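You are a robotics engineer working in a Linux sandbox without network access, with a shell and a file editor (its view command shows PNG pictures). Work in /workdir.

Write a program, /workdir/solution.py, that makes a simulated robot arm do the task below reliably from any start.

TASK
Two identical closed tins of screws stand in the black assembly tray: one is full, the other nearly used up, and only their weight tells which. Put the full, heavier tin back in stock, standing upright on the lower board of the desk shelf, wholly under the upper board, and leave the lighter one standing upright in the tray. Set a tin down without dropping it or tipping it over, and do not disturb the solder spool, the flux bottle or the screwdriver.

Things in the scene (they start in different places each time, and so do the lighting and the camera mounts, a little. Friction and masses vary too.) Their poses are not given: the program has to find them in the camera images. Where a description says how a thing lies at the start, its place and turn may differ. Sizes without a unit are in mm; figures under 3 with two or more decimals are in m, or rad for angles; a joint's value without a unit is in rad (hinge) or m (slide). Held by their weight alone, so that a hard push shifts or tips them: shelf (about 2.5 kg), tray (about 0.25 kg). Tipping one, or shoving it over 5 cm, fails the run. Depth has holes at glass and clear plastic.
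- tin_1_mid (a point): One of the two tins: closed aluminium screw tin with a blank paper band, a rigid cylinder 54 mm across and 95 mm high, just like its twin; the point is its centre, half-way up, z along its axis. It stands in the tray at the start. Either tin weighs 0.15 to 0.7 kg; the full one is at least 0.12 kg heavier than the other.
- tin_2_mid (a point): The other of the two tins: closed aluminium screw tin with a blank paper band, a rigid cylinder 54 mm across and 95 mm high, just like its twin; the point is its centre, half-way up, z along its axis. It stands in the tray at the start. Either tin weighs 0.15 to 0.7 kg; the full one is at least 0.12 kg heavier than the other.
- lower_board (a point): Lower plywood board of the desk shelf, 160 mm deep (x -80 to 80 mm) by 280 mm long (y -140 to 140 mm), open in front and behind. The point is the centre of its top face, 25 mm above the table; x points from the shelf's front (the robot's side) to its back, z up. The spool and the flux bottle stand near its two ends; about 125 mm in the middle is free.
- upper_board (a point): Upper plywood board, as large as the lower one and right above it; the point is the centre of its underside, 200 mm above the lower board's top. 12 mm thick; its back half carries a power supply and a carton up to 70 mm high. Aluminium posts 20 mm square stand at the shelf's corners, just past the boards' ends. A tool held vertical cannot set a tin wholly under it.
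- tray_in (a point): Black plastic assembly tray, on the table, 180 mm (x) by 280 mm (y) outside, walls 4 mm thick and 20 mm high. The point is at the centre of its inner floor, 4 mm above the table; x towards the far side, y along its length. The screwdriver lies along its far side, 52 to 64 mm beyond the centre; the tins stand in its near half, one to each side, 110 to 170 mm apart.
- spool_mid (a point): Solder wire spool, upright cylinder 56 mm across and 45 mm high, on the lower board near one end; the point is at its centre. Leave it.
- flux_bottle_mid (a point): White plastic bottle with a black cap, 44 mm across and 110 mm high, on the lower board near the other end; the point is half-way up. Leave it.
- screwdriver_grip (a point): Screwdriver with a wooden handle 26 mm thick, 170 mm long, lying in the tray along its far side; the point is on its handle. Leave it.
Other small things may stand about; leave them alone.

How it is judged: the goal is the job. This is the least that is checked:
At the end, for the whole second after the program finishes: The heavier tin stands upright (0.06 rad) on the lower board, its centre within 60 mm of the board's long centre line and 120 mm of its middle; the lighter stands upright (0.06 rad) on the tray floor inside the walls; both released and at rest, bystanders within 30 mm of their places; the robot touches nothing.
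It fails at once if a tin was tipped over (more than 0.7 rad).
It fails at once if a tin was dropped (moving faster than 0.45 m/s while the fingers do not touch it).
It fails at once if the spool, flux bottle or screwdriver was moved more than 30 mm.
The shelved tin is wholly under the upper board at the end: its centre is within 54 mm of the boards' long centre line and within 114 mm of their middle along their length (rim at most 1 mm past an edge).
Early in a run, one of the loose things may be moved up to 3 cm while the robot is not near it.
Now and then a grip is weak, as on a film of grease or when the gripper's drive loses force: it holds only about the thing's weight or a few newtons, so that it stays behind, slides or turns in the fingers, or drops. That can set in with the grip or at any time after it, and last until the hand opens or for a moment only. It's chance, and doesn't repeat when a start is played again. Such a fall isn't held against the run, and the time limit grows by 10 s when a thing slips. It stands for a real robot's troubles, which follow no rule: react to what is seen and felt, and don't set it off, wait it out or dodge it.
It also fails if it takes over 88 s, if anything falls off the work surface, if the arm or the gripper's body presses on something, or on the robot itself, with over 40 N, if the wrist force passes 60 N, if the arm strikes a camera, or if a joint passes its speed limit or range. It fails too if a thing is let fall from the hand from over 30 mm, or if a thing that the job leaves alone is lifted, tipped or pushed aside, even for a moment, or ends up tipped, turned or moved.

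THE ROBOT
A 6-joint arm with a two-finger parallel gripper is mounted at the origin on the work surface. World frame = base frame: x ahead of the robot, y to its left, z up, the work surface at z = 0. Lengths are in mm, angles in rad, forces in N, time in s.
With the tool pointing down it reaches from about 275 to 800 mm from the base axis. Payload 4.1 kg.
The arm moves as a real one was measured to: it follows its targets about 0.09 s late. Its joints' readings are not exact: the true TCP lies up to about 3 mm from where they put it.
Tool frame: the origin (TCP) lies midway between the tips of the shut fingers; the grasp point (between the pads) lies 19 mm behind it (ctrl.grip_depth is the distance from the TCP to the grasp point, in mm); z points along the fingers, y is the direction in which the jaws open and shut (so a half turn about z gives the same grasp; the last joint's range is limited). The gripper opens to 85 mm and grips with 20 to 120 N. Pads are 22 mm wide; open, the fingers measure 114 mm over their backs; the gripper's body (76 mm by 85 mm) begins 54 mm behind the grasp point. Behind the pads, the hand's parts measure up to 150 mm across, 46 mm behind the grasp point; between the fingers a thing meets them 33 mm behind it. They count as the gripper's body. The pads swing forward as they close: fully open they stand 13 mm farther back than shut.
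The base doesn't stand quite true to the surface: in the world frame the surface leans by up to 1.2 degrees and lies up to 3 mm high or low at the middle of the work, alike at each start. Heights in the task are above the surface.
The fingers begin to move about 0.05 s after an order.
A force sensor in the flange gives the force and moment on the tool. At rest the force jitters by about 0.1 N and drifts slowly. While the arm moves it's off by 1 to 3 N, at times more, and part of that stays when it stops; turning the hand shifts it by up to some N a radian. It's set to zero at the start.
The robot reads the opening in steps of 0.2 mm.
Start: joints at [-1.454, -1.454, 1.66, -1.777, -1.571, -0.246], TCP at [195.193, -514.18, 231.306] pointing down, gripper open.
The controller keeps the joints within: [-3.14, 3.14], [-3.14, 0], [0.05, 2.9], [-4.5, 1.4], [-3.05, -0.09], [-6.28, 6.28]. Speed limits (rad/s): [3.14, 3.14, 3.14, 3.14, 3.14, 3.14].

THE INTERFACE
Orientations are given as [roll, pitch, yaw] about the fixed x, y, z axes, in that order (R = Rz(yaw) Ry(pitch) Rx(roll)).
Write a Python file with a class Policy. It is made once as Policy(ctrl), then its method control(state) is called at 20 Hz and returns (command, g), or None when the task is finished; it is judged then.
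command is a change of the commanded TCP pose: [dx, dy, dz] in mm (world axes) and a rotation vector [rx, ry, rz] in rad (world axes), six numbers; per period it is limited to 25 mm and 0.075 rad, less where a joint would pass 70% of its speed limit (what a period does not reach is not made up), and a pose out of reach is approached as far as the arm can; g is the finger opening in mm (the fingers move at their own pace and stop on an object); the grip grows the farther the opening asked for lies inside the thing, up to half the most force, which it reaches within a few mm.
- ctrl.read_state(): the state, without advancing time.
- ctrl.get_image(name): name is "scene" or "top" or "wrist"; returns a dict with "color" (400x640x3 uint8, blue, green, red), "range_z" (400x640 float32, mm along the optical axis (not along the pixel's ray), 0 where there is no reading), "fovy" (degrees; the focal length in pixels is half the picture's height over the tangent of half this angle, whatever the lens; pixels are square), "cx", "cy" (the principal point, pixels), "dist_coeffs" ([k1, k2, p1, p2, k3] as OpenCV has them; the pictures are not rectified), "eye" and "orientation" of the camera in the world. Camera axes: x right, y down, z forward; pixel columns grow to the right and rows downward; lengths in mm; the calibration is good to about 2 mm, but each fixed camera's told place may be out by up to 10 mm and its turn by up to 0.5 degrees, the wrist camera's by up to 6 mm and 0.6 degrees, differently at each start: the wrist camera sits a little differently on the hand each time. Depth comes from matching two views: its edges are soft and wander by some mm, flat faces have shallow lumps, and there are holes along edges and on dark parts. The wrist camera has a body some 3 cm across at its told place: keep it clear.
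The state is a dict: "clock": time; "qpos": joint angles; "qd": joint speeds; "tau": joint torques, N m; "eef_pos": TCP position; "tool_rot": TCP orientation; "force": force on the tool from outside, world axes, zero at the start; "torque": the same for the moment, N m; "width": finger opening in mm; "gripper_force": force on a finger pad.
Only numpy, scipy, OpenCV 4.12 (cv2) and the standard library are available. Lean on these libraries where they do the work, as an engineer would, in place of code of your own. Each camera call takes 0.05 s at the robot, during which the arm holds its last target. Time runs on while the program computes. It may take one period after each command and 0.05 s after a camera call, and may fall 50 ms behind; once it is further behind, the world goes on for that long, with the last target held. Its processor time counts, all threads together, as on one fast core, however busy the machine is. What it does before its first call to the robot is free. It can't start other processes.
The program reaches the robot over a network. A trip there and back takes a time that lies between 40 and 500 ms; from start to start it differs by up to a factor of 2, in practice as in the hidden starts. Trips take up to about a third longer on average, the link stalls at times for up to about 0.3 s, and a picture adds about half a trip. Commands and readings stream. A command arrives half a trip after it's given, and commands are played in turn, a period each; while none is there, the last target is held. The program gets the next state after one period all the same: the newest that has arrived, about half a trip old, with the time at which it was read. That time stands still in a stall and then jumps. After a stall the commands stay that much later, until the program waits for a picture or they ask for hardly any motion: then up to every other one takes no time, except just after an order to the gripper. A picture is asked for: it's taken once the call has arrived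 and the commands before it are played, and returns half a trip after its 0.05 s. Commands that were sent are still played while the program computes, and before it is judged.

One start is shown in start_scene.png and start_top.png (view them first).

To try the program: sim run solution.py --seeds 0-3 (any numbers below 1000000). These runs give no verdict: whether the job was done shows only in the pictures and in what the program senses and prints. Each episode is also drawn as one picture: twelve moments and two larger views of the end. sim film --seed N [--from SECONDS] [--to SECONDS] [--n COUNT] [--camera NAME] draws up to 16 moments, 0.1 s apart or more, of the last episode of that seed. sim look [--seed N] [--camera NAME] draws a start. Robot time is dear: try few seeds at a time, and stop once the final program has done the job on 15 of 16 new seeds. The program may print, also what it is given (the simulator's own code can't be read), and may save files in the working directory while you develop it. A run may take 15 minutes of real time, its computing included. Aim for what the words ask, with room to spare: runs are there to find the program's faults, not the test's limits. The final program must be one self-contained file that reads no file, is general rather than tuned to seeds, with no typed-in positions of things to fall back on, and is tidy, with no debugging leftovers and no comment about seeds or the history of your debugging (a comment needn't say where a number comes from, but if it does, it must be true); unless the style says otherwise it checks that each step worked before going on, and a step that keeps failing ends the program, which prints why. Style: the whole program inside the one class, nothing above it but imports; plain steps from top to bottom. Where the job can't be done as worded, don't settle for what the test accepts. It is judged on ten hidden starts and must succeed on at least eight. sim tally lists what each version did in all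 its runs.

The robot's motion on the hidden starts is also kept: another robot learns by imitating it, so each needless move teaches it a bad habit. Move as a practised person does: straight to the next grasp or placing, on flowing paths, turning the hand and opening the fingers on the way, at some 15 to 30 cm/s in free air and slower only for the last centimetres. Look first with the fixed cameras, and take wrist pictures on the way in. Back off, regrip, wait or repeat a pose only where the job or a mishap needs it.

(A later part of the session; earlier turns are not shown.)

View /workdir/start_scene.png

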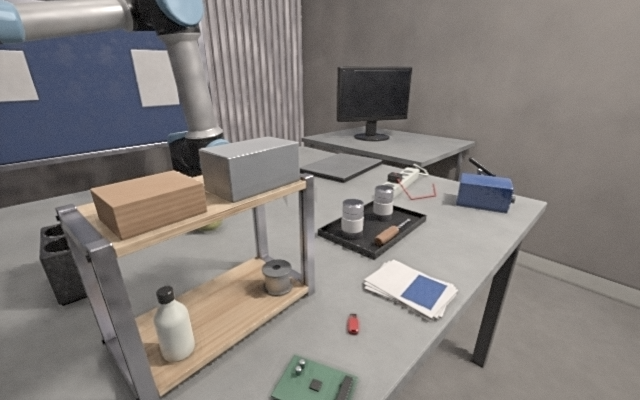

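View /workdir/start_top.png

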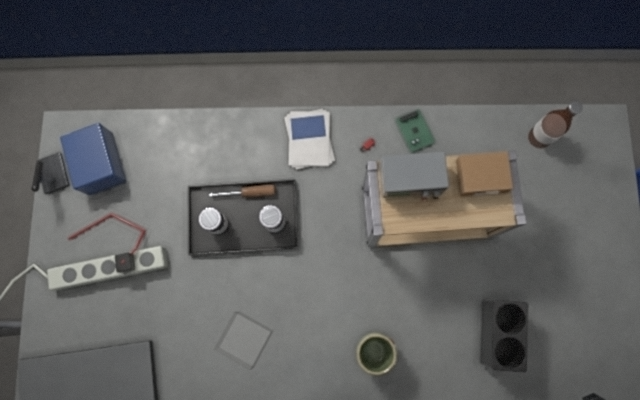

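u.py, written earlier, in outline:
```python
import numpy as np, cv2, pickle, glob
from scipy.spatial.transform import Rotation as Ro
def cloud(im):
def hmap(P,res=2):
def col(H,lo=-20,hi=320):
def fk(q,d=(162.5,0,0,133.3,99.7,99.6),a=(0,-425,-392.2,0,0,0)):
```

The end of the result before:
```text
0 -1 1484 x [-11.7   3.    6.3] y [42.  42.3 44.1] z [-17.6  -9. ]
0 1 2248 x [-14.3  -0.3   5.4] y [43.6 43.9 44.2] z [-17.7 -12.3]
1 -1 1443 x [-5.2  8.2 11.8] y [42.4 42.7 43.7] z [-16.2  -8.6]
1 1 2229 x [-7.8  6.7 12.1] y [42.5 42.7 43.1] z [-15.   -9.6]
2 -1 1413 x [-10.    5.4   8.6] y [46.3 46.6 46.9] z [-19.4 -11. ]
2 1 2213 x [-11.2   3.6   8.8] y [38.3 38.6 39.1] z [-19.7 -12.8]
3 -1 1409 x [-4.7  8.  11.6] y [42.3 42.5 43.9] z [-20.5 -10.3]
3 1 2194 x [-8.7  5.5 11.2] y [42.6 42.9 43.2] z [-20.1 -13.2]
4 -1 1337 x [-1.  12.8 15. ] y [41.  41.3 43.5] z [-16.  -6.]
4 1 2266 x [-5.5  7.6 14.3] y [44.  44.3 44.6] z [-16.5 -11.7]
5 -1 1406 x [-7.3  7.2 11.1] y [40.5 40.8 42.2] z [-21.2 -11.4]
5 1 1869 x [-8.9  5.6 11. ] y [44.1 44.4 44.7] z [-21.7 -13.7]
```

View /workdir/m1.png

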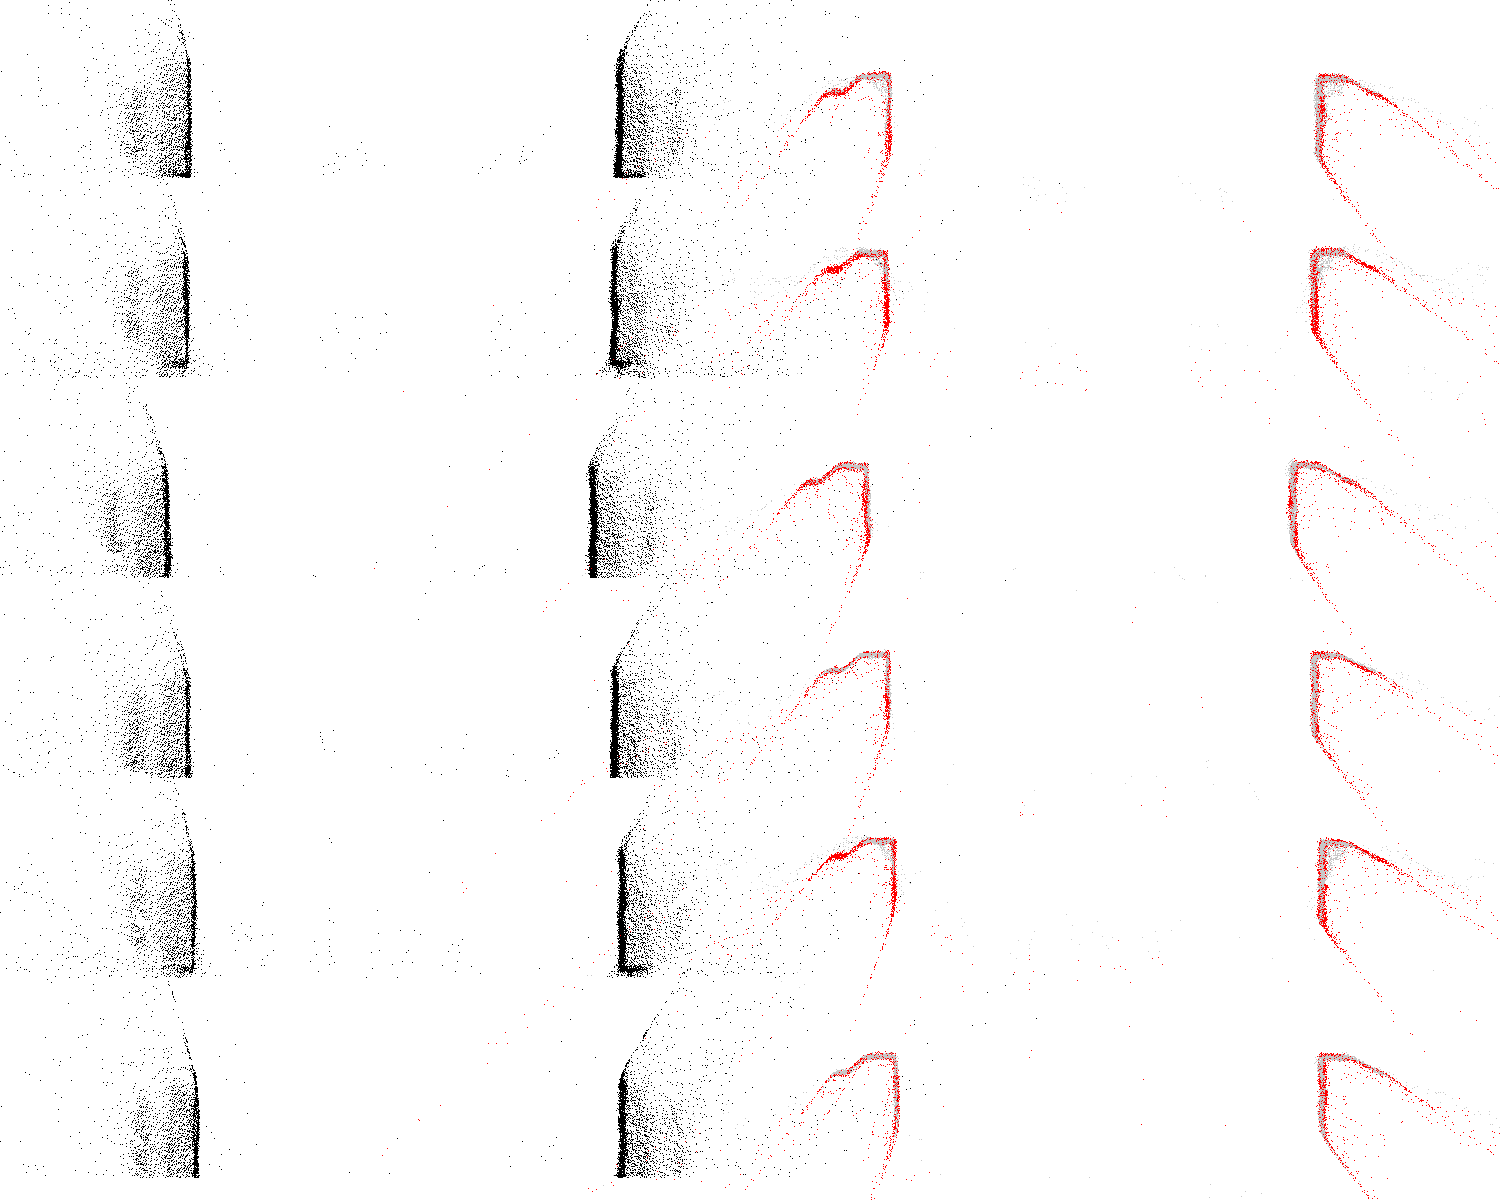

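```bash
cd /workdir; cat > ex.py <<'E'
import numpy as np, cv2, pickle
from scipy.spatial.transform import Rotation, Slerp
from scipy.interpolate import BSpline
from scipy.optimize import least_squares
class Policy:
    PITCH=np.radians(43)
    def __init__(s,ctrl):
        s.ctrl=ctrl; s.g=85; s.steps=s.run(); s.log=[]; s.ims=[]; s.tag=''
        s.Rt=Rotation.identity(); s.o=np.zeros(3)
    def control(s,st):
        s.st=st
        r=next(s.steps,None)
        s.log.append(dict(st,tag=s.tag,p=s.p.copy(),g=s.g))
        if r is None: pickle.dump(dict(log=s.log,ims=s.ims,Rt=s.Rt,o=s.o),open('/workdir/data/e_%d.pkl'%(s.ims[0][1]['eye'][0]*100),'wb'))
        return r
    def cloud(s,name):
        im=s.ctrl.get_image(name); s.ims.append((s.tag,im,s.ctrl.read_state(),s.p.copy() if hasattr(s,'p') else 0))
        f=200/np.tan(np.radians(im['fovy'])/2)
        K=np.array([[f,0,im['cx']],[0,f,im['cy']],[0,0,1]])
        u,v=np.meshgrid(np.arange(0,640.,2),np.arange(0,400.,2))
        n=cv2.undistortPoints(np.stack([u,v],-1).reshape(-1,1,2),K,im['dist_coeffs']).reshape(200,320,2)
        z=im['range_z'][::2,::2]; z=np.where(z>0,z,np.nan)
        P=np.dstack([n*z[...,None],z])@Rotation.from_euler('xyz',im['orientation']).as_matrix().T+im['eye']
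        return (P-s.o)@s.Rt.as_matrix()
    def hand(s,yaw):
        return Rotation.from_euler('z',yaw)*Rotation.from_euler('y',np.pi/2+s.PITCH)
    def step(s,p,R):
        d=s.Rt.apply(p+R.apply([0,0,18.7])-s.p-s.R.apply([0,0,18.7]));w=s.Rt.apply((R*s.R.inv()).as_rotvec())
        s.p,s.R=np.array(p),R
        return np.r_[d,w],s.g
    def hold(s,n):
        for _ in range(n): yield s.step(s.p,s.R)
    def move(s,pts,R=None,v=250,vend=None):
        pts=np.array([s.p]+list(pts));k=min(2,len(pts)-1)
        c=BSpline(np.r_[[0]*k,np.linspace(0,1,len(pts)-k+1),[1]*k],pts,k)(np.linspace(0,1,200))
        L=np.r_[0,np.cumsum(np.linalg.norm(np.diff(c,axis=0),axis=1))]
        a=500;V=np.minimum(v,np.sqrt(2*a*np.minimum(L,L[-1]-L))+2)
        t=np.r_[0,np.cumsum(np.diff(L)/(V[1:]+V[:-1])*2)];n=int(np.ceil(t[-1]/.05))
        sl=Slerp([0,1],Rotation.concatenate([s.R,R or s.R]))
        for x in np.linspace(0,t[-1],n+1)[1:]:
            u=min(1,np.interp(x,t,L)/L[-1])
            yield s.step(np.array([np.interp(x,t,c[:,i]) for i in range(3)]),sl(u))
    def run(s):
        P=s.cloud('top')
        p=P[::2,::2].reshape(-1,3);p=p[np.abs(p[:,2])<35];p=p[(p[:,0]>200)&(p[:,0]<950)&(abs(p[:,1])<600)]
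        A=np.c_[p[:,:2],np.ones(len(p))];k=np.ones(len(p),bool)
        for t in (12,8,5,4,4):
            c=np.linalg.lstsq(A[k],p[k,2],rcond=None)[0];k=abs(A@c-p[:,2])<t
        s.Rt=Rotation.from_rotvec([c[1],-c[0],0]);s.o=np.array([0,0,c[2]]);P=(P-s.o)@s.Rt.as_matrix()
        s.R=s.Rt.inv()*Rotation.from_euler('xyz',s.st['tool_rot']);s.p=s.Rt.inv().apply(s.st['eef_pos']-s.o)-s.R.apply([0,0,18.7])
        n,l,st,_=cv2.connectedComponentsWithStats((P[...,2]>80).astype('uint8'));tins=[]
        for i in range(1,n):
            p=P[l==i];m=np.median(p,0)
            if st[i,4]>1500 and m[2]>200: sh=p[(p[:,2]>228)]
            if 50<st[i,4]<130 and 90<m[2]<110 and 450<m[0]<750 and abs(m[1])<400: tins.append(m)
        b=cv2.boxPoints(cv2.minAreaRect(sh[:,:2].astype('f4')));b=b[np.argsort(b[:,0])[:2]];b=b[np.argsort(b[:,1])]
        e=b[1]-b[0];syaw=np.arctan2(-e[0],e[1]);front=np.r_[b.mean(0),0];sx=np.array([np.cos(syaw),np.sin(syaw),0])
        tins.sort(key=lambda t:-np.linalg.norm(t-front));print(tins,front,syaw,np.linalg.norm(e))
        e=(tins[0]-tins[1]);e*=np.sign(e[1]);yaw=np.arctan2(-e[0],e[1]);R=s.hand(yaw);ax=R.apply([0,0,1]);Z=np.array([0,0,1.])
        for i,t in enumerate(tins):
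            g=np.r_[t[:2],72];s.tag='in'
            if i==0: yield from s.move([[400,min(-200,g[1]-80),270],np.r_[420,g[1]-40,230],g-100*ax],R,v=280)
            else: yield from s.move([s.p-90*ax,g-100*ax])
            W=s.cloud('wrist').reshape(-1,3)
            q=W[(np.linalg.norm(W[:,:2]-t[:2],axis=1)<55)&(W[:,2]>30)&(W[:,2]<80)]
            r=least_squares(lambda c:np.linalg.norm(q[:,:2]-c,axis=1)-27,t[:2],loss='cauchy');print(r.x-t[:2],np.median(abs(r.fun)),len(q))
            top=np.median(W[(np.linalg.norm(W[:,:2]-r.x,axis=1)<18)&(W[:,2]>70),2]);print('top',top)
            g=np.r_[r.x,top-27]
            yield from s.move([g-50*ax,g],v=120)
            s.tag='pre';yield from s.hold(14)
            s.tag='close';s.g=40;yield from s.hold(20)
            s.tag='lift';yield from s.move([g+15*Z],v=50)
            s.tag='weigh';yield from s.hold(24)
            s.cloud('wrist')
            if i==1: break
            s.tag='down';yield from s.move([g+3*Z],v=50);yield from s.move([g-1*Z],v=6);yield from s.hold(8)
            s.tag='open';s.g=85;yield from s.hold(24)
        s.tag='carry';stage=front-65*sx+Z*(g[2]+42)
        yield from s.move([s.p*[1,1,0]+Z*stage[2],np.r_[min(stage[0],g[0]-60),g[1],stage[2]],np.r_[stage[0]-20,stage[1]+np.sign(g[1])*100,stage[2]],stage],s.hand(syaw),v=200)
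        s.tag='stage';yield from s.hold(10);s.cloud('wrist');s.cloud('scene')
        s.tag='ins';end=front+45*sx+Z*(g[2]+21)
        yield from s.move([end+12*Z-30*sx,end+10*Z],v=100)
        s.tag='touch';yield from s.hold(8);s.cloud('wrist');f0=s.st['force'][2]
        while s.st['force'][2]-f0<2.5 and s.p[2]>end[2]-10: yield s.step(s.p-.4*Z,s.R)
        print('touch',s.p-end);s.tag='touched';yield from s.hold(10)
        s.tag='open';s.g=75;yield from s.hold(14)
        s.tag='out';yield from s.move([s.p-100*s.R.apply([0,0,1])],v=150);s.cloud('wrist')
E
sim run ex.py --seeds 1-2; ls data pics
```

```text
seed 1: ran (28.08 s, 0.11 s of it while the program computed)
  peaks (forces smoothed over 0.04 s; joint_speed as a share of its limit): {'wrist_N': 13.55, 'joint_speed': 0.55}
  printed:
    [array([575.7056221 , 283.31763686,  97.08544742]), array([561.3711846 , 153.0643547 ,  96.71544978])] [ 514.0149  -172.73653    0.     ] 0.11199967 310.31796
    [11.64885111 -8.21679374] 0.4139818636190995 1263
    top 100.40539279518227
    [  7.80009975 -17.49479659] 0.4807489525224682 1321
    top 101.46010674568166
    touch [0.  0.  1.6]
seed 2: ran (26.63 s, 0.07 s of it while the program computed)
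  peaks (forces smoothed over 0.04 s; joint_speed as a share of its limit): {'wrist_N': 10.86, 'joint_speed': 0.67}
  printed:
    [array([ 632.80596177, -228.38383978,   97.23973322]), array([ 666.43660011, -103.87522363,   98.69189431])] [622.71375 203.699     0.     ] -0.11308798 318.30832
    [ 0.1560126  -3.96852753] 0.39711462919063933 1360
    top 99.71711541716307
    [ 1.03956838 -6.25354609] 0.384097840096004 1395
    top 99.2449909347435
    touch [ 0.   0.  -1.2]
seed 1 drawn, picture: /workdir/pics/film_8_1.png
seed 2 drawn, picture: /workdir/pics/film_8_2.png
2 run
data:
c0_41297.pkl
c1_39993.pkl
c2_39805.pkl
c3_42554.pkl
c4_41009.pkl
c5_43548.pkl
e_39805.pkl
e_41297.pkl

pics:
film_8_1.png
film_8_2.png
look_1.png
look_10.png
look_11.png
look_12.png
look_13.png
look_2.png
look_3.png
look_4.png
look_5.png
look_6.png
look_7.png
look_8.png
look_9.png
```

View /workdir/pics/film_8_1.png

```bash
cd /workdir; python3 -c "import matplotlib" ; python3 -c "
from u import *
np.set_printoptions(precision=2,suppress=True,linewidth=200)
d=pickle.load(open('data/e_39805.pkl','rb'))
o=[]
for t,im,st,p in d['ims'][1:]:
    P=(cloud(im)-d['o'])@d['Rt'].as_matrix()
    o.append(np.vstack([im['color'],col(P[...,2],-10,130)]))
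cv2.imwrite('m1.png',np.vstack([np.hstack(o[:3]),np.hstack([o[4],o[6],o[7]])]))
for f in ('e_39805','e_41297'):
  d=pickle.load(open('data/%s.pkl'%f,'rb'))
  for i,l in enumerate(d['log']):
    if i%3==0 and l['tag'] not in ('in',) and (f=='e_39805' or l['tag'] in('pre','close','weigh','open')): print(l['tag'][:5],'%.2f'%l['clock'],l['eef_pos'][2].round(1),l['force'],l['torque'],l['tau'][1:4],l['width'],round(l['gripper_force']))
"
```

View /workdir/m1.png

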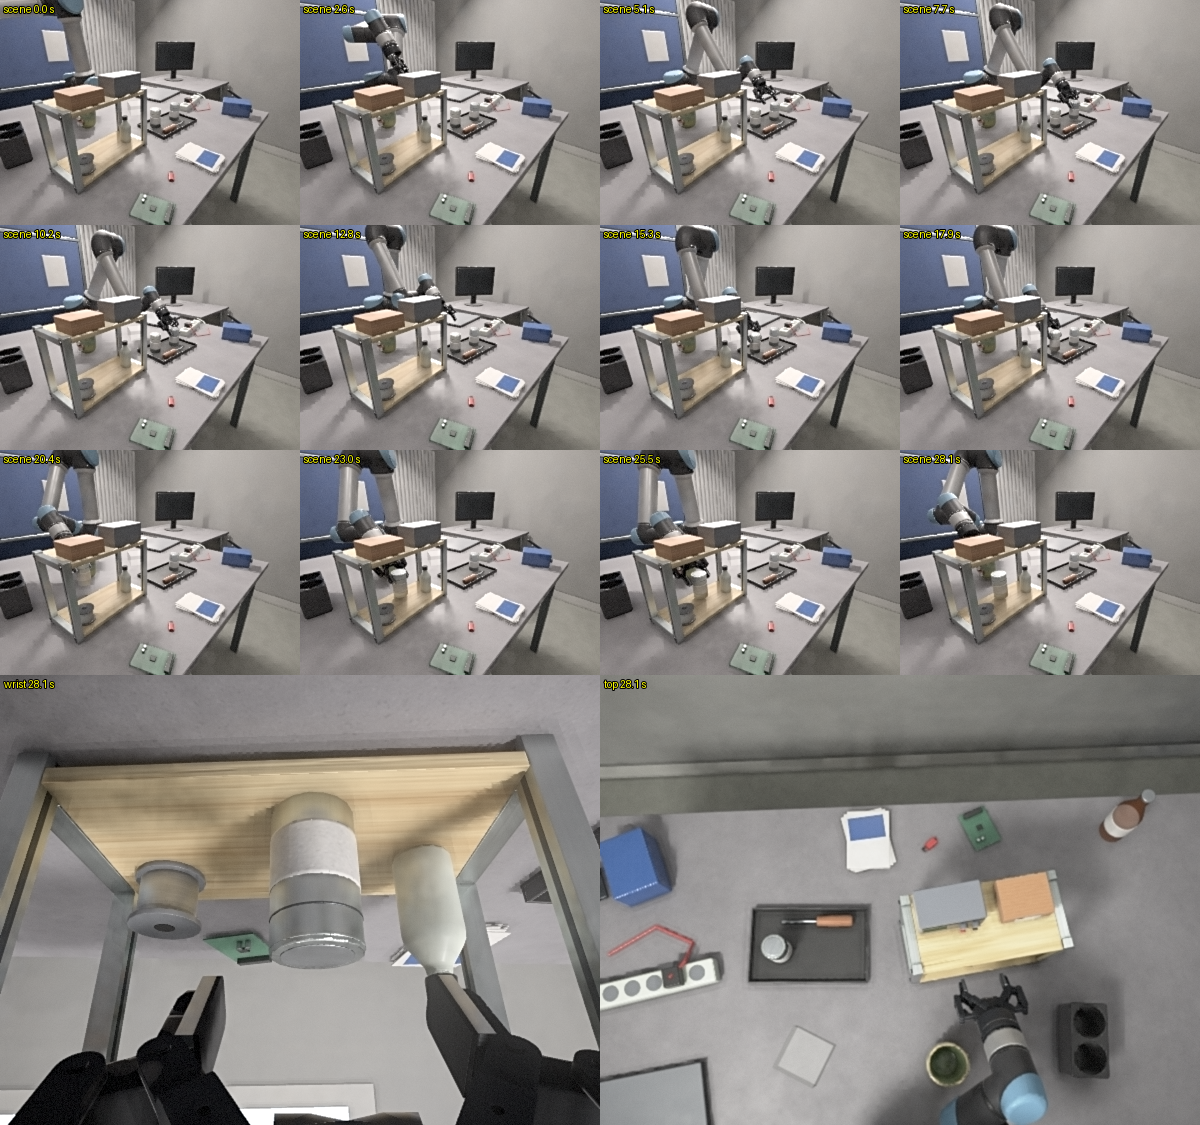

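```text
pre 5.35 65.8 [-6.62  1.82 -3.46] [0.17 1.26 0.01] [-38.01 -11.67  -2.85] 85.0 0
pre 5.51 58.0 [-6.39  2.66 -3.57] [ 0.18  1.26 -0.01] [-39.73 -11.02  -2.88] 85.0 0
pre 5.65 56.9 [-7.15  2.87 -3.55] [0.19 1.28 0.02] [-36.78 -12.29  -2.88] 85.0 0
pre 5.80 56.9 [-7.02  2.81 -3.15] [0.18 1.27 0.01] [-36.43 -12.42  -2.89] 85.0 0
pre 5.95 57.0 [-7.16  2.88 -3.43] [ 0.18  1.28 -0.  ] [-36.45 -12.42  -2.87] 85.0 0
close 6.10 57.0 [-7.25  2.83 -2.95] [0.18 1.28 0.01] [-36.45 -12.42  -2.88] 85.0 0
close 6.26 57.0 [-7.15  2.92 -3.46] [ 0.18  1.27 -0.  ] [-36.35 -12.42  -2.86] 83.64 0
close 6.38 57.0 [-7.3   2.98 -3.1 ] [0.18 1.27 0.01] [-36.46 -12.43  -2.88] 68.17 0
close 6.55 57.6 [-5.71  3.77  0.18] [0.16 0.48 0.17] [-33.96 -10.48  -1.98] 52.53000000000001 65
close 6.71 57.6 [-5.99  3.88  0.25] [0.16 0.52 0.19] [-34.05 -10.55  -1.98] 52.53000000000001 65
close 6.83 57.6 [-5.91  3.63  0.18] [0.15 0.52 0.19] [-34.05 -10.56  -1.97] 52.53000000000001 65
close 6.98 57.6 [-5.95  3.7  -0.04] [0.15 0.51 0.17] [-34.06 -10.55  -1.97] 52.53000000000001 65
lift 7.14 57.5 [-5.78  3.64  0.21] [0.16 0.52 0.19] [-34.06 -10.55  -1.97] 52.53000000000001 65
lift 7.30 57.8 [-6.29  2.58 -8.48] [0.26 2.02 0.02] [-41.45 -14.02  -3.66] 52.53000000000001 65
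weigh 7.46 63.0 [-6.95  2.63 -8.98] [0.3  2.32 0.01] [-39.74 -15.11  -4.21] 52.53000000000001 65
weigh 7.61 69.7 [-6.66  3.05 -8.99] [ 0.28  2.21 -0.01] [-36.6  -14.81  -4.2 ] 52.53000000000001 65
weigh 7.76 71.2 [-6.02  2.4  -9.15] [ 0.29  2.27 -0.  ] [-39.1  -15.46  -4.2 ] 52.53000000000001 65
weigh 7.90 71.1 [-6.02  2.59 -9.11] [ 0.3   2.28 -0.01] [-39.38 -15.49  -4.2 ] 52.53000000000001 65
weigh 8.03 71.1 [-5.94  2.36 -9.02] [ 0.29  2.29 -0.02] [-39.36 -15.5   -4.2 ] 52.53000000000001 65
weigh 8.21 71.1 [-6.18  2.58 -9.18] [ 0.28  2.28 -0.02] [-39.36 -15.5   -4.21] 52.53000000000001 65
weigh 8.34 71.1 [-5.64  2.44 -8.98] [ 0.26  2.28 -0.  ] [-39.36 -15.49  -4.2 ] 52.53000000000001 65
weigh 8.51 71.1 [-6.04  2.41 -8.84] [ 0.28  2.28 -0.  ] [-39.36 -15.5   -4.21] 52.53000000000001 65
down 8.65 71.1 [-5.98  2.6  -9.14] [ 0.29  2.28 -0.02] [-39.36 -15.49  -4.2 ] 52.53000000000001 65
down 9.03 71.1 [-5.92  2.61 -9.03] [ 0.27  2.28 -0.01] [-39.35 -15.49  -4.21] 52.53000000000001 65
down 9.19 68.9 [-6.15  2.5  -7.76] [ 0.29  2.24 -0.01] [-37.38 -15.07  -4.24] 52.53000000000001 65
down 9.34 62.7 [-6.92  2.79 -8.76] [ 0.31  2.33 -0.03] [-40.65 -15.26  -4.2 ] 52.53000000000001 65
down 9.50 58.9 [-6.31  2.52 -9.07] [ 0.27  2.32 -0.01] [-40.65 -15.    -4.2 ] 52.53000000000001 65
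down 9.65 58.0 [-6.26  2.58 -8.49] [ 0.29  2.31 -0.01] [-39.98 -14.84  -4.19] 52.53000000000001 65
down 9.79 57.7 [-7.79  2.53 -3.43] [ 0.12  1.6  -0.04] [-37.   -13.3   -3.17] 52.53000000000001 65
down 9.95 57.6 [-9.6   2.42  2.03] [-0.18  0.81 -0.14] [-33.45 -11.5   -2.02] 52.53000000000001 65
down 10.10 57.5 [-10.65   2.3    7.43] [-0.41  0.06 -0.19] [-30.11  -9.79  -0.91] 52.53000000000001 66
down 10.25 57.4 [-10.58   1.9    8.53] [-0.49 -0.06 -0.24] [-29.57  -9.56  -0.76] 52.53000000000001 66
open 10.38 57.4 [-10.39   2.     8.47] [-0.48 -0.05 -0.23] [-29.61  -9.58  -0.78] 52.53000000000001 66
open 10.55 57.3 [-4.22  1.82 -0.01] [ 0.    0.29 -0.03] [-33.04  -9.61  -1.78] 54.06 6
open 10.69 56.0 [-6.17  2.42 -3.55] [0.18 1.25 0.  ] [-36.62 -12.41  -2.89] 73.78000000000002 0
open 10.85 56.0 [-6.2   2.54 -3.48] [0.18 1.26 0.  ] [-36.5  -12.38  -2.87] 85.0 0
open 11.00 56.0 [-6.13  2.23 -3.54] [ 0.19  1.25 -0.  ] [-36.51 -12.38  -2.88] 85.0 0
open 11.14 56.0 [-5.92  2.53 -3.44] [ 0.19  1.26 -0.  ] [-36.5  -12.37  -2.88] 85.0 0
open 11.29 56.0 [-5.7   2.31 -3.37] [ 0.16  1.24 -0.  ] [-36.5  -12.38  -2.88] 85.0 0
open 11.43 56.0 [-5.8   2.65 -3.5 ] [ 0.18  1.24 -0.03] [-36.49 -12.38  -2.88] 85.0 0
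pre 14.25 64.5 [-6.42  2.25 -2.6 ] [0.16 1.26 0.01] [-33.42  -8.23  -2.9 ] 85.0 0
pre 14.42 59.1 [-7.13  2.68 -4.08] [0.19 1.29 0.01] [-32.87  -8.6   -2.93] 85.0 0
pre 14.56 58.9 [-7.17  3.01 -3.68] [0.18 1.25 0.02] [-30.24  -9.71  -2.91] 85.0 0
pre 14.71 58.9 [-7.09  2.89 -3.76] [ 0.17  1.27 -0.01] [-30.19  -9.74  -2.9 ] 85.0 0
pre 14.85 58.9 [-7.31  2.96 -3.54] [0.18 1.28 0.01] [-30.2   -9.74  -2.91] 85.0 0
close 15.01 58.9 [-7.17  2.81 -3.69] [0.18 1.28 0.  ] [-30.21  -9.73  -2.9 ] 85.0 0
close 15.16 58.9 [-7.12  3.08 -3.59] [ 0.16  1.27 -0.01] [-30.2   -9.74  -2.91] 78.37 0
close 15.31 59.0 [-7.07  4.17 -2.61] [0.34 1.09 0.2 ] [-30.08  -9.39  -2.62] 57.290000000000006 0
close 15.46 59.3 [-7.12  2.87 -0.35] [0.05 0.79 0.02] [-28.5   -8.71  -2.2 ] 52.53000000000001 66
close 15.61 59.3 [-7.05  3.14 -0.42] [0.05 0.79 0.03] [-28.51  -8.72  -2.2 ] 52.53000000000001 66
close 15.77 59.3 [-6.95  3.07 -0.44] [0.07 0.78 0.04] [-28.51  -8.73  -2.21] 52.53000000000001 66
lift 15.91 59.3 [-7.17  3.37 -0.51] [0.06 0.78 0.02] [-28.51  -8.72  -2.2 ] 52.53000000000001 66
lift 16.06 59.3 [-6.99  2.88 -0.7 ] [0.04 0.78 0.03] [-28.51  -8.72  -2.2 ] 52.53000000000001 66
lift 16.21 60.3 [-7.17  2.58 -6.07] [ 0.22  1.69 -0.02] [-34.27 -11.14  -3.4 ] 52.53000000000001 65
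weigh 16.34 66.0 [-6.55  2.43 -5.5 ] [ 0.21  1.62 -0.  ] [-30.75 -10.96  -3.4 ] 52.53000000000001 65
weigh 16.51 72.9 [-6.92  2.39 -5.28] [0.2  1.55 0.01] [-26.71 -10.86  -3.5 ] 52.53000000000001 65
weigh 16.67 73.8 [-6.84  2.93 -5.49] [0.24 1.61 0.  ] [-30.25 -11.4   -3.4 ] 52.53000000000001 65
weigh 16.80 73.7 [-7.01  2.85 -5.42] [0.22 1.62 0.  ] [-30.37 -11.41  -3.39] 52.53000000000001 65
weigh 16.96 73.7 [-6.78  2.75 -5.44] [ 0.22  1.61 -0.02] [-30.36 -11.41  -3.39] 52.53000000000001 65
weigh 17.10 73.7 [-6.93  3.03 -5.28] [ 0.21  1.62 -0.01] [-30.36 -11.41  -3.38] 52.53000000000001 65
weigh 17.27 73.7 [-6.83  2.87 -5.39] [ 0.22  1.62 -0.  ] [-30.36 -11.42  -3.39] 52.53000000000001 65
weigh 17.41 73.7 [-7.06  2.98 -5.59] [ 0.22  1.61 -0.02] [-30.36 -11.41  -3.39] 52.53000000000001 65
carry 17.82 73.7 [-6.94  2.95 -5.45] [ 0.23  1.62 -0.01] [-30.35 -11.41  -3.38] 52.53000000000001 65
carry 17.98 74.0 [-7.06  2.89 -5.92] [ 0.21  1.69 -0.01] [-34.31 -11.58  -3.25] 52.53000000000001 65
carry 18.12 80.5 [-4.68  2.03 -5.62] [0.22 1.56 0.01] [-34.48  -8.5   -3.51] 52.53000000000001 65
carry 18.26 91.4 [-4.07  2.75 -5.17] [0.18 1.45 0.01] [-30.57  -6.61  -3.65] 52.53000000000001 65
carry 18.43 99.5 [-6.5   2.76 -5.01] [ 0.17  1.57 -0.  ] [-22.79 -11.68  -3.46] 52.53000000000001 65
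carry 18.57 100.7 [-7.05  2.52 -5.09] [0.21 1.62 0.04] [-22.1  -11.54  -3.39] 52.53000000000001 65
carry 18.72 100.7 [-6.71  2.07 -5.75] [0.19 1.67 0.06] [-18.47 -12.84  -3.27] 52.53000000000001 65
carry 18.88 100.8 [-6.94  2.49 -4.85] [0.13 1.65 0.02] [-15.6  -12.89  -3.16] 52.53000000000001 65
carry 19.02 101.0 [-7.19  2.74 -5.54] [ 0.08  1.65 -0.  ] [-13.79 -12.2   -3.12] 52.53000000000001 65
carry 19.18 101.1 [-7.01  1.87 -4.97] [ 0.05  1.64 -0.  ] [-12.1  -11.95  -3.16] 52.53000000000001 65
carry 19.32 101.3 [-6.08  2.32 -5.25] [0.04 1.63 0.  ] [-10.83 -11.74  -3.21] 52.53000000000001 65
carry 19.48 101.5 [-6.58  1.94 -5.5 ] [-0.01  1.62  0.  ] [ -9.12 -12.45  -3.26] 52.53000000000001 65
carry 19.62 101.7 [-7.19  1.35 -5.38] [-0.12  1.63 -0.08] [ -7.75 -11.24  -4.03] 52.53000000000001 65
carry 19.77 102.0 [-5.63  1.16 -5.53] [-0.04  1.62 -0.  ] [ -8.58 -13.16  -3.31] 52.53000000000001 65
carry 19.92 102.2 [-6.49  1.88 -4.82] [-0.08  1.61 -0.  ] [ -9.44 -13.39  -3.34] 52.53000000000001 65
carry 20.07 102.4 [-7.32  1.71 -5.16] [-0.14  1.62 -0.03] [-11.88 -13.07  -3.32] 52.53000000000001 65
carry 20.22 102.7 [-7.06  1.74 -5.37] [-0.21  1.59 -0.09] [-15.53 -10.86  -3.4 ] 52.53000000000001 65
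stage 20.38 102.8 [-6.06  1.28 -5.43] [-0.21  1.58 -0.12] [-17.45 -10.18  -3.34] 52.53000000000001 65
stage 20.52 102.8 [-6.26  1.54 -5.34] [-0.17  1.59 -0.03] [-16.18 -12.61  -3.16] 52.53000000000001 65
stage 20.66 102.8 [-6.02  1.2  -5.15] [-0.15  1.61 -0.02] [-15.39 -13.67  -3.11] 52.53000000000001 65
ins 21.27 102.8 [-5.97  1.48 -4.89] [-0.15  1.59 -0.01] [-15.39 -13.68  -3.1 ] 52.53000000000001 65
ins 21.44 102.7 [-6.84  1.2  -5.09] [-0.15  1.67 -0.01] [-12.44 -15.33  -3.42] 52.53000000000001 65
ins 21.58 102.2 [-6.84  1.54 -5.15] [-0.16  1.67 -0.02] [-12.22 -15.88  -3.44] 52.53000000000001 65
ins 21.74 100.7 [-6.84  1.65 -5.17] [-0.15  1.62 -0.02] [-18.32 -13.24  -3.03] 52.53000000000001 65
ins 21.88 99.1 [-6.91  1.52 -5.22] [-0.15  1.63 -0.01] [-20.09 -12.95  -3.04] 52.53000000000001 65
ins 22.03 97.5 [-6.3   2.   -5.88] [-0.14  1.6  -0.01] [-21.65 -12.78  -3.08] 52.53000000000001 65
ins 22.19 95.9 [-6.69  1.94 -5.47] [-0.15  1.61 -0.01] [-23.21 -12.66  -3.11] 52.53000000000001 65
ins 22.33 94.5 [-6.41  2.1  -4.9 ] [-0.14  1.6  -0.03] [-24.63 -12.66  -3.13] 52.53000000000001 65
ins 22.49 93.1 [-6.65  1.4  -4.22] [-0.13  1.62 -0.01] [-26.12 -12.7   -3.16] 52.53000000000001 65
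touch 22.63 92.1 [-6.32  1.6  -5.17] [-0.13  1.55 -0.01] [-29.33 -10.36  -3.13] 52.53000000000001 65
touch 22.79 91.7 [-5.75  1.84 -5.19] [-0.13  1.58 -0.02] [-27.94 -12.36  -3.2 ] 52.53000000000001 65
touch 22.94 91.7 [-5.89  2.18 -5.23] [-0.16  1.6  -0.  ] [-27.27 -13.    -3.21] 52.53000000000001 65
touch 23.32 91.7 [-6.36  1.97 -5.15] [-0.15  1.61 -0.  ] [-26.71 -12.93  -3.26] 52.53000000000001 65
touch 23.48 90.9 [-6.17  2.04 -4.72] [-0.12  1.61  0.  ] [-27.21 -12.93  -3.22] 52.53000000000001 65
touch 23.62 89.7 [-6.04  1.88 -4.85] [-0.13  1.59 -0.01] [-27.42 -12.89  -3.21] 52.53000000000001 65
touch 23.77 88.5 [-5.99  2.04 -4.99] [-0.15  1.61 -0.04] [-27.5  -12.81  -3.22] 52.53000000000001 65
touch 23.93 87.3 [-5.93  1.78 -5.27] [-0.14  1.6  -0.02] [-27.57 -12.74  -3.2 ] 52.53000000000001 65
touch 24.08 86.1 [-6.13  1.64 -5.63] [-0.16  1.59  0.  ] [-27.59 -12.65  -3.22] 52.53000000000001 65
touch 24.23 85.0 [-7.3   2.6  -1.34] [-0.    1.13  0.1 ] [-25.97 -11.78  -2.63] 52.53000000000001 65
touch 24.38 84.8 [-9.7   3.83  7.93] [ 0.3  -0.1   0.35] [-21.4   -9.35  -1.04] 52.53000000000001 66
touch 24.52 84.8 [-10.18   4.15   9.38] [ 0.39 -0.33  0.41] [-20.53  -8.88  -0.74] 52.53000000000001 66
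touch 24.68 84.8 [-10.2    4.05   9.21] [ 0.37 -0.33  0.4 ] [-20.57  -8.92  -0.78] 52.53000000000001 66
open 24.82 84.8 [-10.12   4.17   9.25] [ 0.38 -0.33  0.4 ] [-20.59  -8.92  -0.79] 52.53000000000001 66
open 24.97 83.9 [-6.56  2.19 -4.12] [-0.09  1.29 -0.01] [-27.48 -12.34  -3.08] 59.67 0
open 25.12 83.5 [-6.32  1.93 -3.44] [-0.12  1.27 -0.01] [-26.86 -11.78  -2.84] 74.97000000000001 0
open 25.27 83.5 [-6.09  1.82 -3.29] [-0.1   1.25 -0.02] [-26.84 -11.77  -2.84] 74.97000000000001 0
out 25.43 83.5 [-6.33  2.3  -3.34] [-0.09  1.26 -0.  ] [-26.83 -11.77  -2.84] 74.97000000000001 0
out 25.57 83.5 [-6.25  2.06 -3.44] [-0.08  1.25 -0.02] [-26.82 -11.77  -2.84] 74.97000000000001 0
out 25.72 84.8 [-5.15  2.13 -4.24] [-0.1   1.25 -0.01] [-31.32 -10.43  -2.72] 74.97000000000001 0
out 25.87 92.9 [-5.75  2.34 -4.28] [-0.1   1.24 -0.  ] [-30.01 -11.22  -2.66] 74.97000000000001 0
out 26.03 108.8 [-5.87  1.06 -3.46] [-0.1   1.25 -0.  ] [-22.47 -13.52  -2.82] 74.97000000000001 0
out 26.18 124.1 [-5.79  2.11 -4.1 ] [-0.09  1.26 -0.  ] [-19.65 -14.55  -2.83] 74.97000000000001 0
out 26.33 138.9 [-5.65  2.14 -3.53] [-0.11  1.24 -0.02] [-13.92 -15.89  -3.01] 74.97000000000001 0
pre 4.02 65.7 [-2.26 -0.61 -1.78] [0.33 1.13 0.03] [-39.   -10.2   -2.94] 85.0 0
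pre 4.16 64.6 [-2.33 -0.54 -0.28] [0.33 1.14 0.02] [-35.98 -11.86  -2.88] 85.0 0
pre 4.32 64.7 [-2.23 -0.34 -0.23] [0.35 1.15 0.02] [-35.61 -12.02  -2.89] 85.0 0
pre 4.46 64.7 [-2.09 -0.63 -0.1 ] [0.33 1.15 0.01] [-35.63 -12.03  -2.88] 85.0 0
close 4.59 64.7 [-2.03 -0.59 -0.35] [0.34 1.15 0.01] [-35.63 -12.03  -2.89] 85.0 0
close 4.73 64.7 [-1.81 -0.37 -0.04] [0.34 1.12 0.01] [-35.63 -12.03  -2.89] 85.0 0
close 4.92 64.7 [-1.7  -0.53 -0.22] [0.34 1.16 0.02] [-35.64 -12.03  -2.89] 64.60000000000001 0
close 5.07 65.1 [-1.82 -0.42  1.64] [ 0.04  0.7  -0.01] [-33.91 -10.76  -2.23] 52.87 64
close 5.22 65.1 [-1.95 -0.21  1.6 ] [ 0.04  0.72 -0.03] [-33.98 -10.8   -2.22] 52.87 64
close 5.36 65.1 [-1.46 -0.31  1.72] [ 0.05  0.73 -0.02] [-33.99 -10.8   -2.22] 52.87 64
close 5.51 65.1 [-1.67 -0.3   1.86] [ 0.04  0.71 -0.03] [-33.98 -10.8   -2.21] 52.87 64
weigh 6.12 77.2 [-2.55 -0.11 -5.65] [0.54 1.96 0.02] [-35.58 -14.29  -4.11] 52.87 64
weigh 6.24 79.0 [-2.12 -0.38 -6.01] [0.53 1.99 0.  ] [-37.42 -14.73  -4.1 ] 52.87 64
weigh 6.41 78.9 [-1.94 -0.75 -6.35] [ 0.55  2.04 -0.01] [-38.09 -14.85  -4.08] 52.87 64
weigh 6.56 78.9 [-1.93 -0.58 -6.2 ] [0.55 2.02 0.01] [-38.08 -14.84  -4.09] 52.87 64
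weigh 6.71 78.9 [-1.85 -0.71 -6.22] [ 0.56  2.03 -0.01] [-38.08 -14.84  -4.09] 52.87 64
weigh 6.86 78.9 [-2.   -0.48 -6.07] [0.56 2.02 0.01] [-38.08 -14.84  -4.09] 52.87 64
weigh 7.01 78.9 [-1.85 -0.48 -6.14] [0.56 2.02 0.01] [-38.07 -14.85  -4.08] 52.87 64
weigh 7.17 78.9 [-1.93 -0.62 -6.35] [0.56 2.01 0.01] [-38.08 -14.85  -4.08] 52.87 64
open 8.84 65.0 [-5.54  1.38  9.48] [0.08 0.07 0.19] [-29.65  -9.57  -0.91] 52.87 65
open 8.99 64.9 [-1.5  -1.07  2.84] [0.02 0.22 0.02] [-30.15  -9.38  -1.52] 53.38 31
open 9.13 63.7 [-2.71 -0.5  -0.99] [0.33 1.14 0.03] [-35.79 -12.01  -2.9 ] 72.76 0
open 9.29 63.7 [-2.64 -0.66 -0.99] [0.33 1.13 0.03] [-35.69 -11.99  -2.89] 85.0 0
open 9.43 63.7 [-2.65 -0.15 -0.76] [0.32 1.14 0.03] [-35.68 -11.97  -2.88] 85.0 0
open 9.57 63.7 [-2.76 -0.66 -0.86] [0.33 1.14 0.02] [-35.67 -11.98  -2.88] 85.0 0
open 9.74 63.7 [-2.54 -0.65 -0.84] [0.34 1.12 0.04] [-35.69 -11.99  -2.89] 85.0 0
open 9.89 63.7 [-2.73 -0.45 -0.88] [0.33 1.14 0.03] [-35.68 -11.98  -2.89] 85.0 0
pre 12.62 65.8 [-2.8  -0.86 -0.73] [0.35 1.15 0.03] [-40.02 -10.05  -2.97] 85.0 0
pre 12.78 62.9 [-2.35 -0.12 -0.82] [0.31 1.15 0.04] [-37.51 -11.48  -2.93] 85.0 0
pre 12.93 62.8 [-2.83 -0.46 -0.47] [0.34 1.16 0.03] [-36.22 -12.06  -2.91] 85.0 0
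pre 13.07 62.9 [-2.62 -0.73 -0.26] [0.33 1.12 0.02] [-36.22 -12.08  -2.9 ] 85.0 0
pre 13.22 62.9 [-2.82 -0.41 -0.53] [0.33 1.14 0.04] [-36.23 -12.07  -2.9 ] 85.0 0
close 13.38 62.9 [-2.67 -0.4  -0.65] [0.33 1.14 0.03] [-36.22 -12.08  -2.9 ] 85.0 0
close 13.53 62.9 [-2.73 -0.59 -0.46] [0.33 1.14 0.03] [-36.23 -12.08  -2.91] 71.57000000000001 0
close 13.68 63.3 [-2.39  0.25  2.01] [0.17 0.56 0.14] [-34.03 -10.87  -2.34] 52.87 65
close 13.82 63.3 [-2.09 -0.72  1.16] [0.14 0.76 0.03] [-34.86 -11.08  -2.37] 52.87 64
close 13.97 63.3 [-2.01 -0.46  1.42] [0.14 0.75 0.03] [-34.86 -11.08  -2.36] 52.87 64
close 14.12 63.3 [-2.13 -0.71  0.85] [0.13 0.76 0.03] [-34.87 -11.07  -2.36] 52.87 64
weigh 14.72 73.2 [-1.74 -0.32 -4.65] [0.45 1.66 0.01] [-36.78 -13.77  -3.69] 52.87 64
weigh 14.87 77.4 [-2.58 -0.52 -4.  ] [0.46 1.64 0.01] [-36.   -13.78  -3.67] 52.87 64
weigh 15.03 77.4 [-2.86 -0.24 -4.4 ] [0.45 1.68 0.01] [-37.51 -14.09  -3.67] 52.87 64
weigh 15.18 77.4 [-2.89 -0.01 -4.49] [0.45 1.68 0.01] [-37.5  -14.08  -3.66] 52.87 64
weigh 15.32 77.4 [-2.86 -0.24 -4.17] [0.46 1.67 0.01] [-37.5  -14.09  -3.66] 52.87 64
weigh 15.47 77.4 [-2.99 -0.23 -4.06] [0.48 1.68 0.03] [-37.5  -14.08  -3.66] 52.87 64
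weigh 15.62 77.4 [-2.87 -0.01 -4.14] [0.46 1.67 0.03] [-37.49 -14.08  -3.66] 52.87 64
weigh 15.77 77.4 [-2.82  0.01 -4.02] [0.46 1.67 0.01] [-37.5  -14.08  -3.65] 52.87 64
open 23.32 79.7 [-4.91 -0.97  5.89] [-0.07  0.59 -0.08] [-34.48 -12.51  -1.76] 52.87 65
open 23.46 79.2 [-2.62 -1.06 -0.44] [0.18 1.22 0.02] [-38.93 -14.45  -3.04] 58.650000000000006 0
open 23.62 78.9 [-2.41 -1.16 -0.28] [0.16 1.17 0.02] [-38.43 -14.09  -2.89] 74.97000000000001 0
open 23.77 78.9 [-2.67 -0.94 -0.14] [0.17 1.18 0.01] [-38.41 -14.09  -2.9 ] 74.97000000000001 0
open 23.91 78.9 [-2.57 -1.04 -0.17] [0.17 1.17 0.03] [-38.41 -14.08  -2.89] 74.97000000000001 0
Traceback (most recent call last):
  File "<string>", line 1, in <module>
    import matplotlib
ModuleNotFoundError: No module named 'matplotlib'
```

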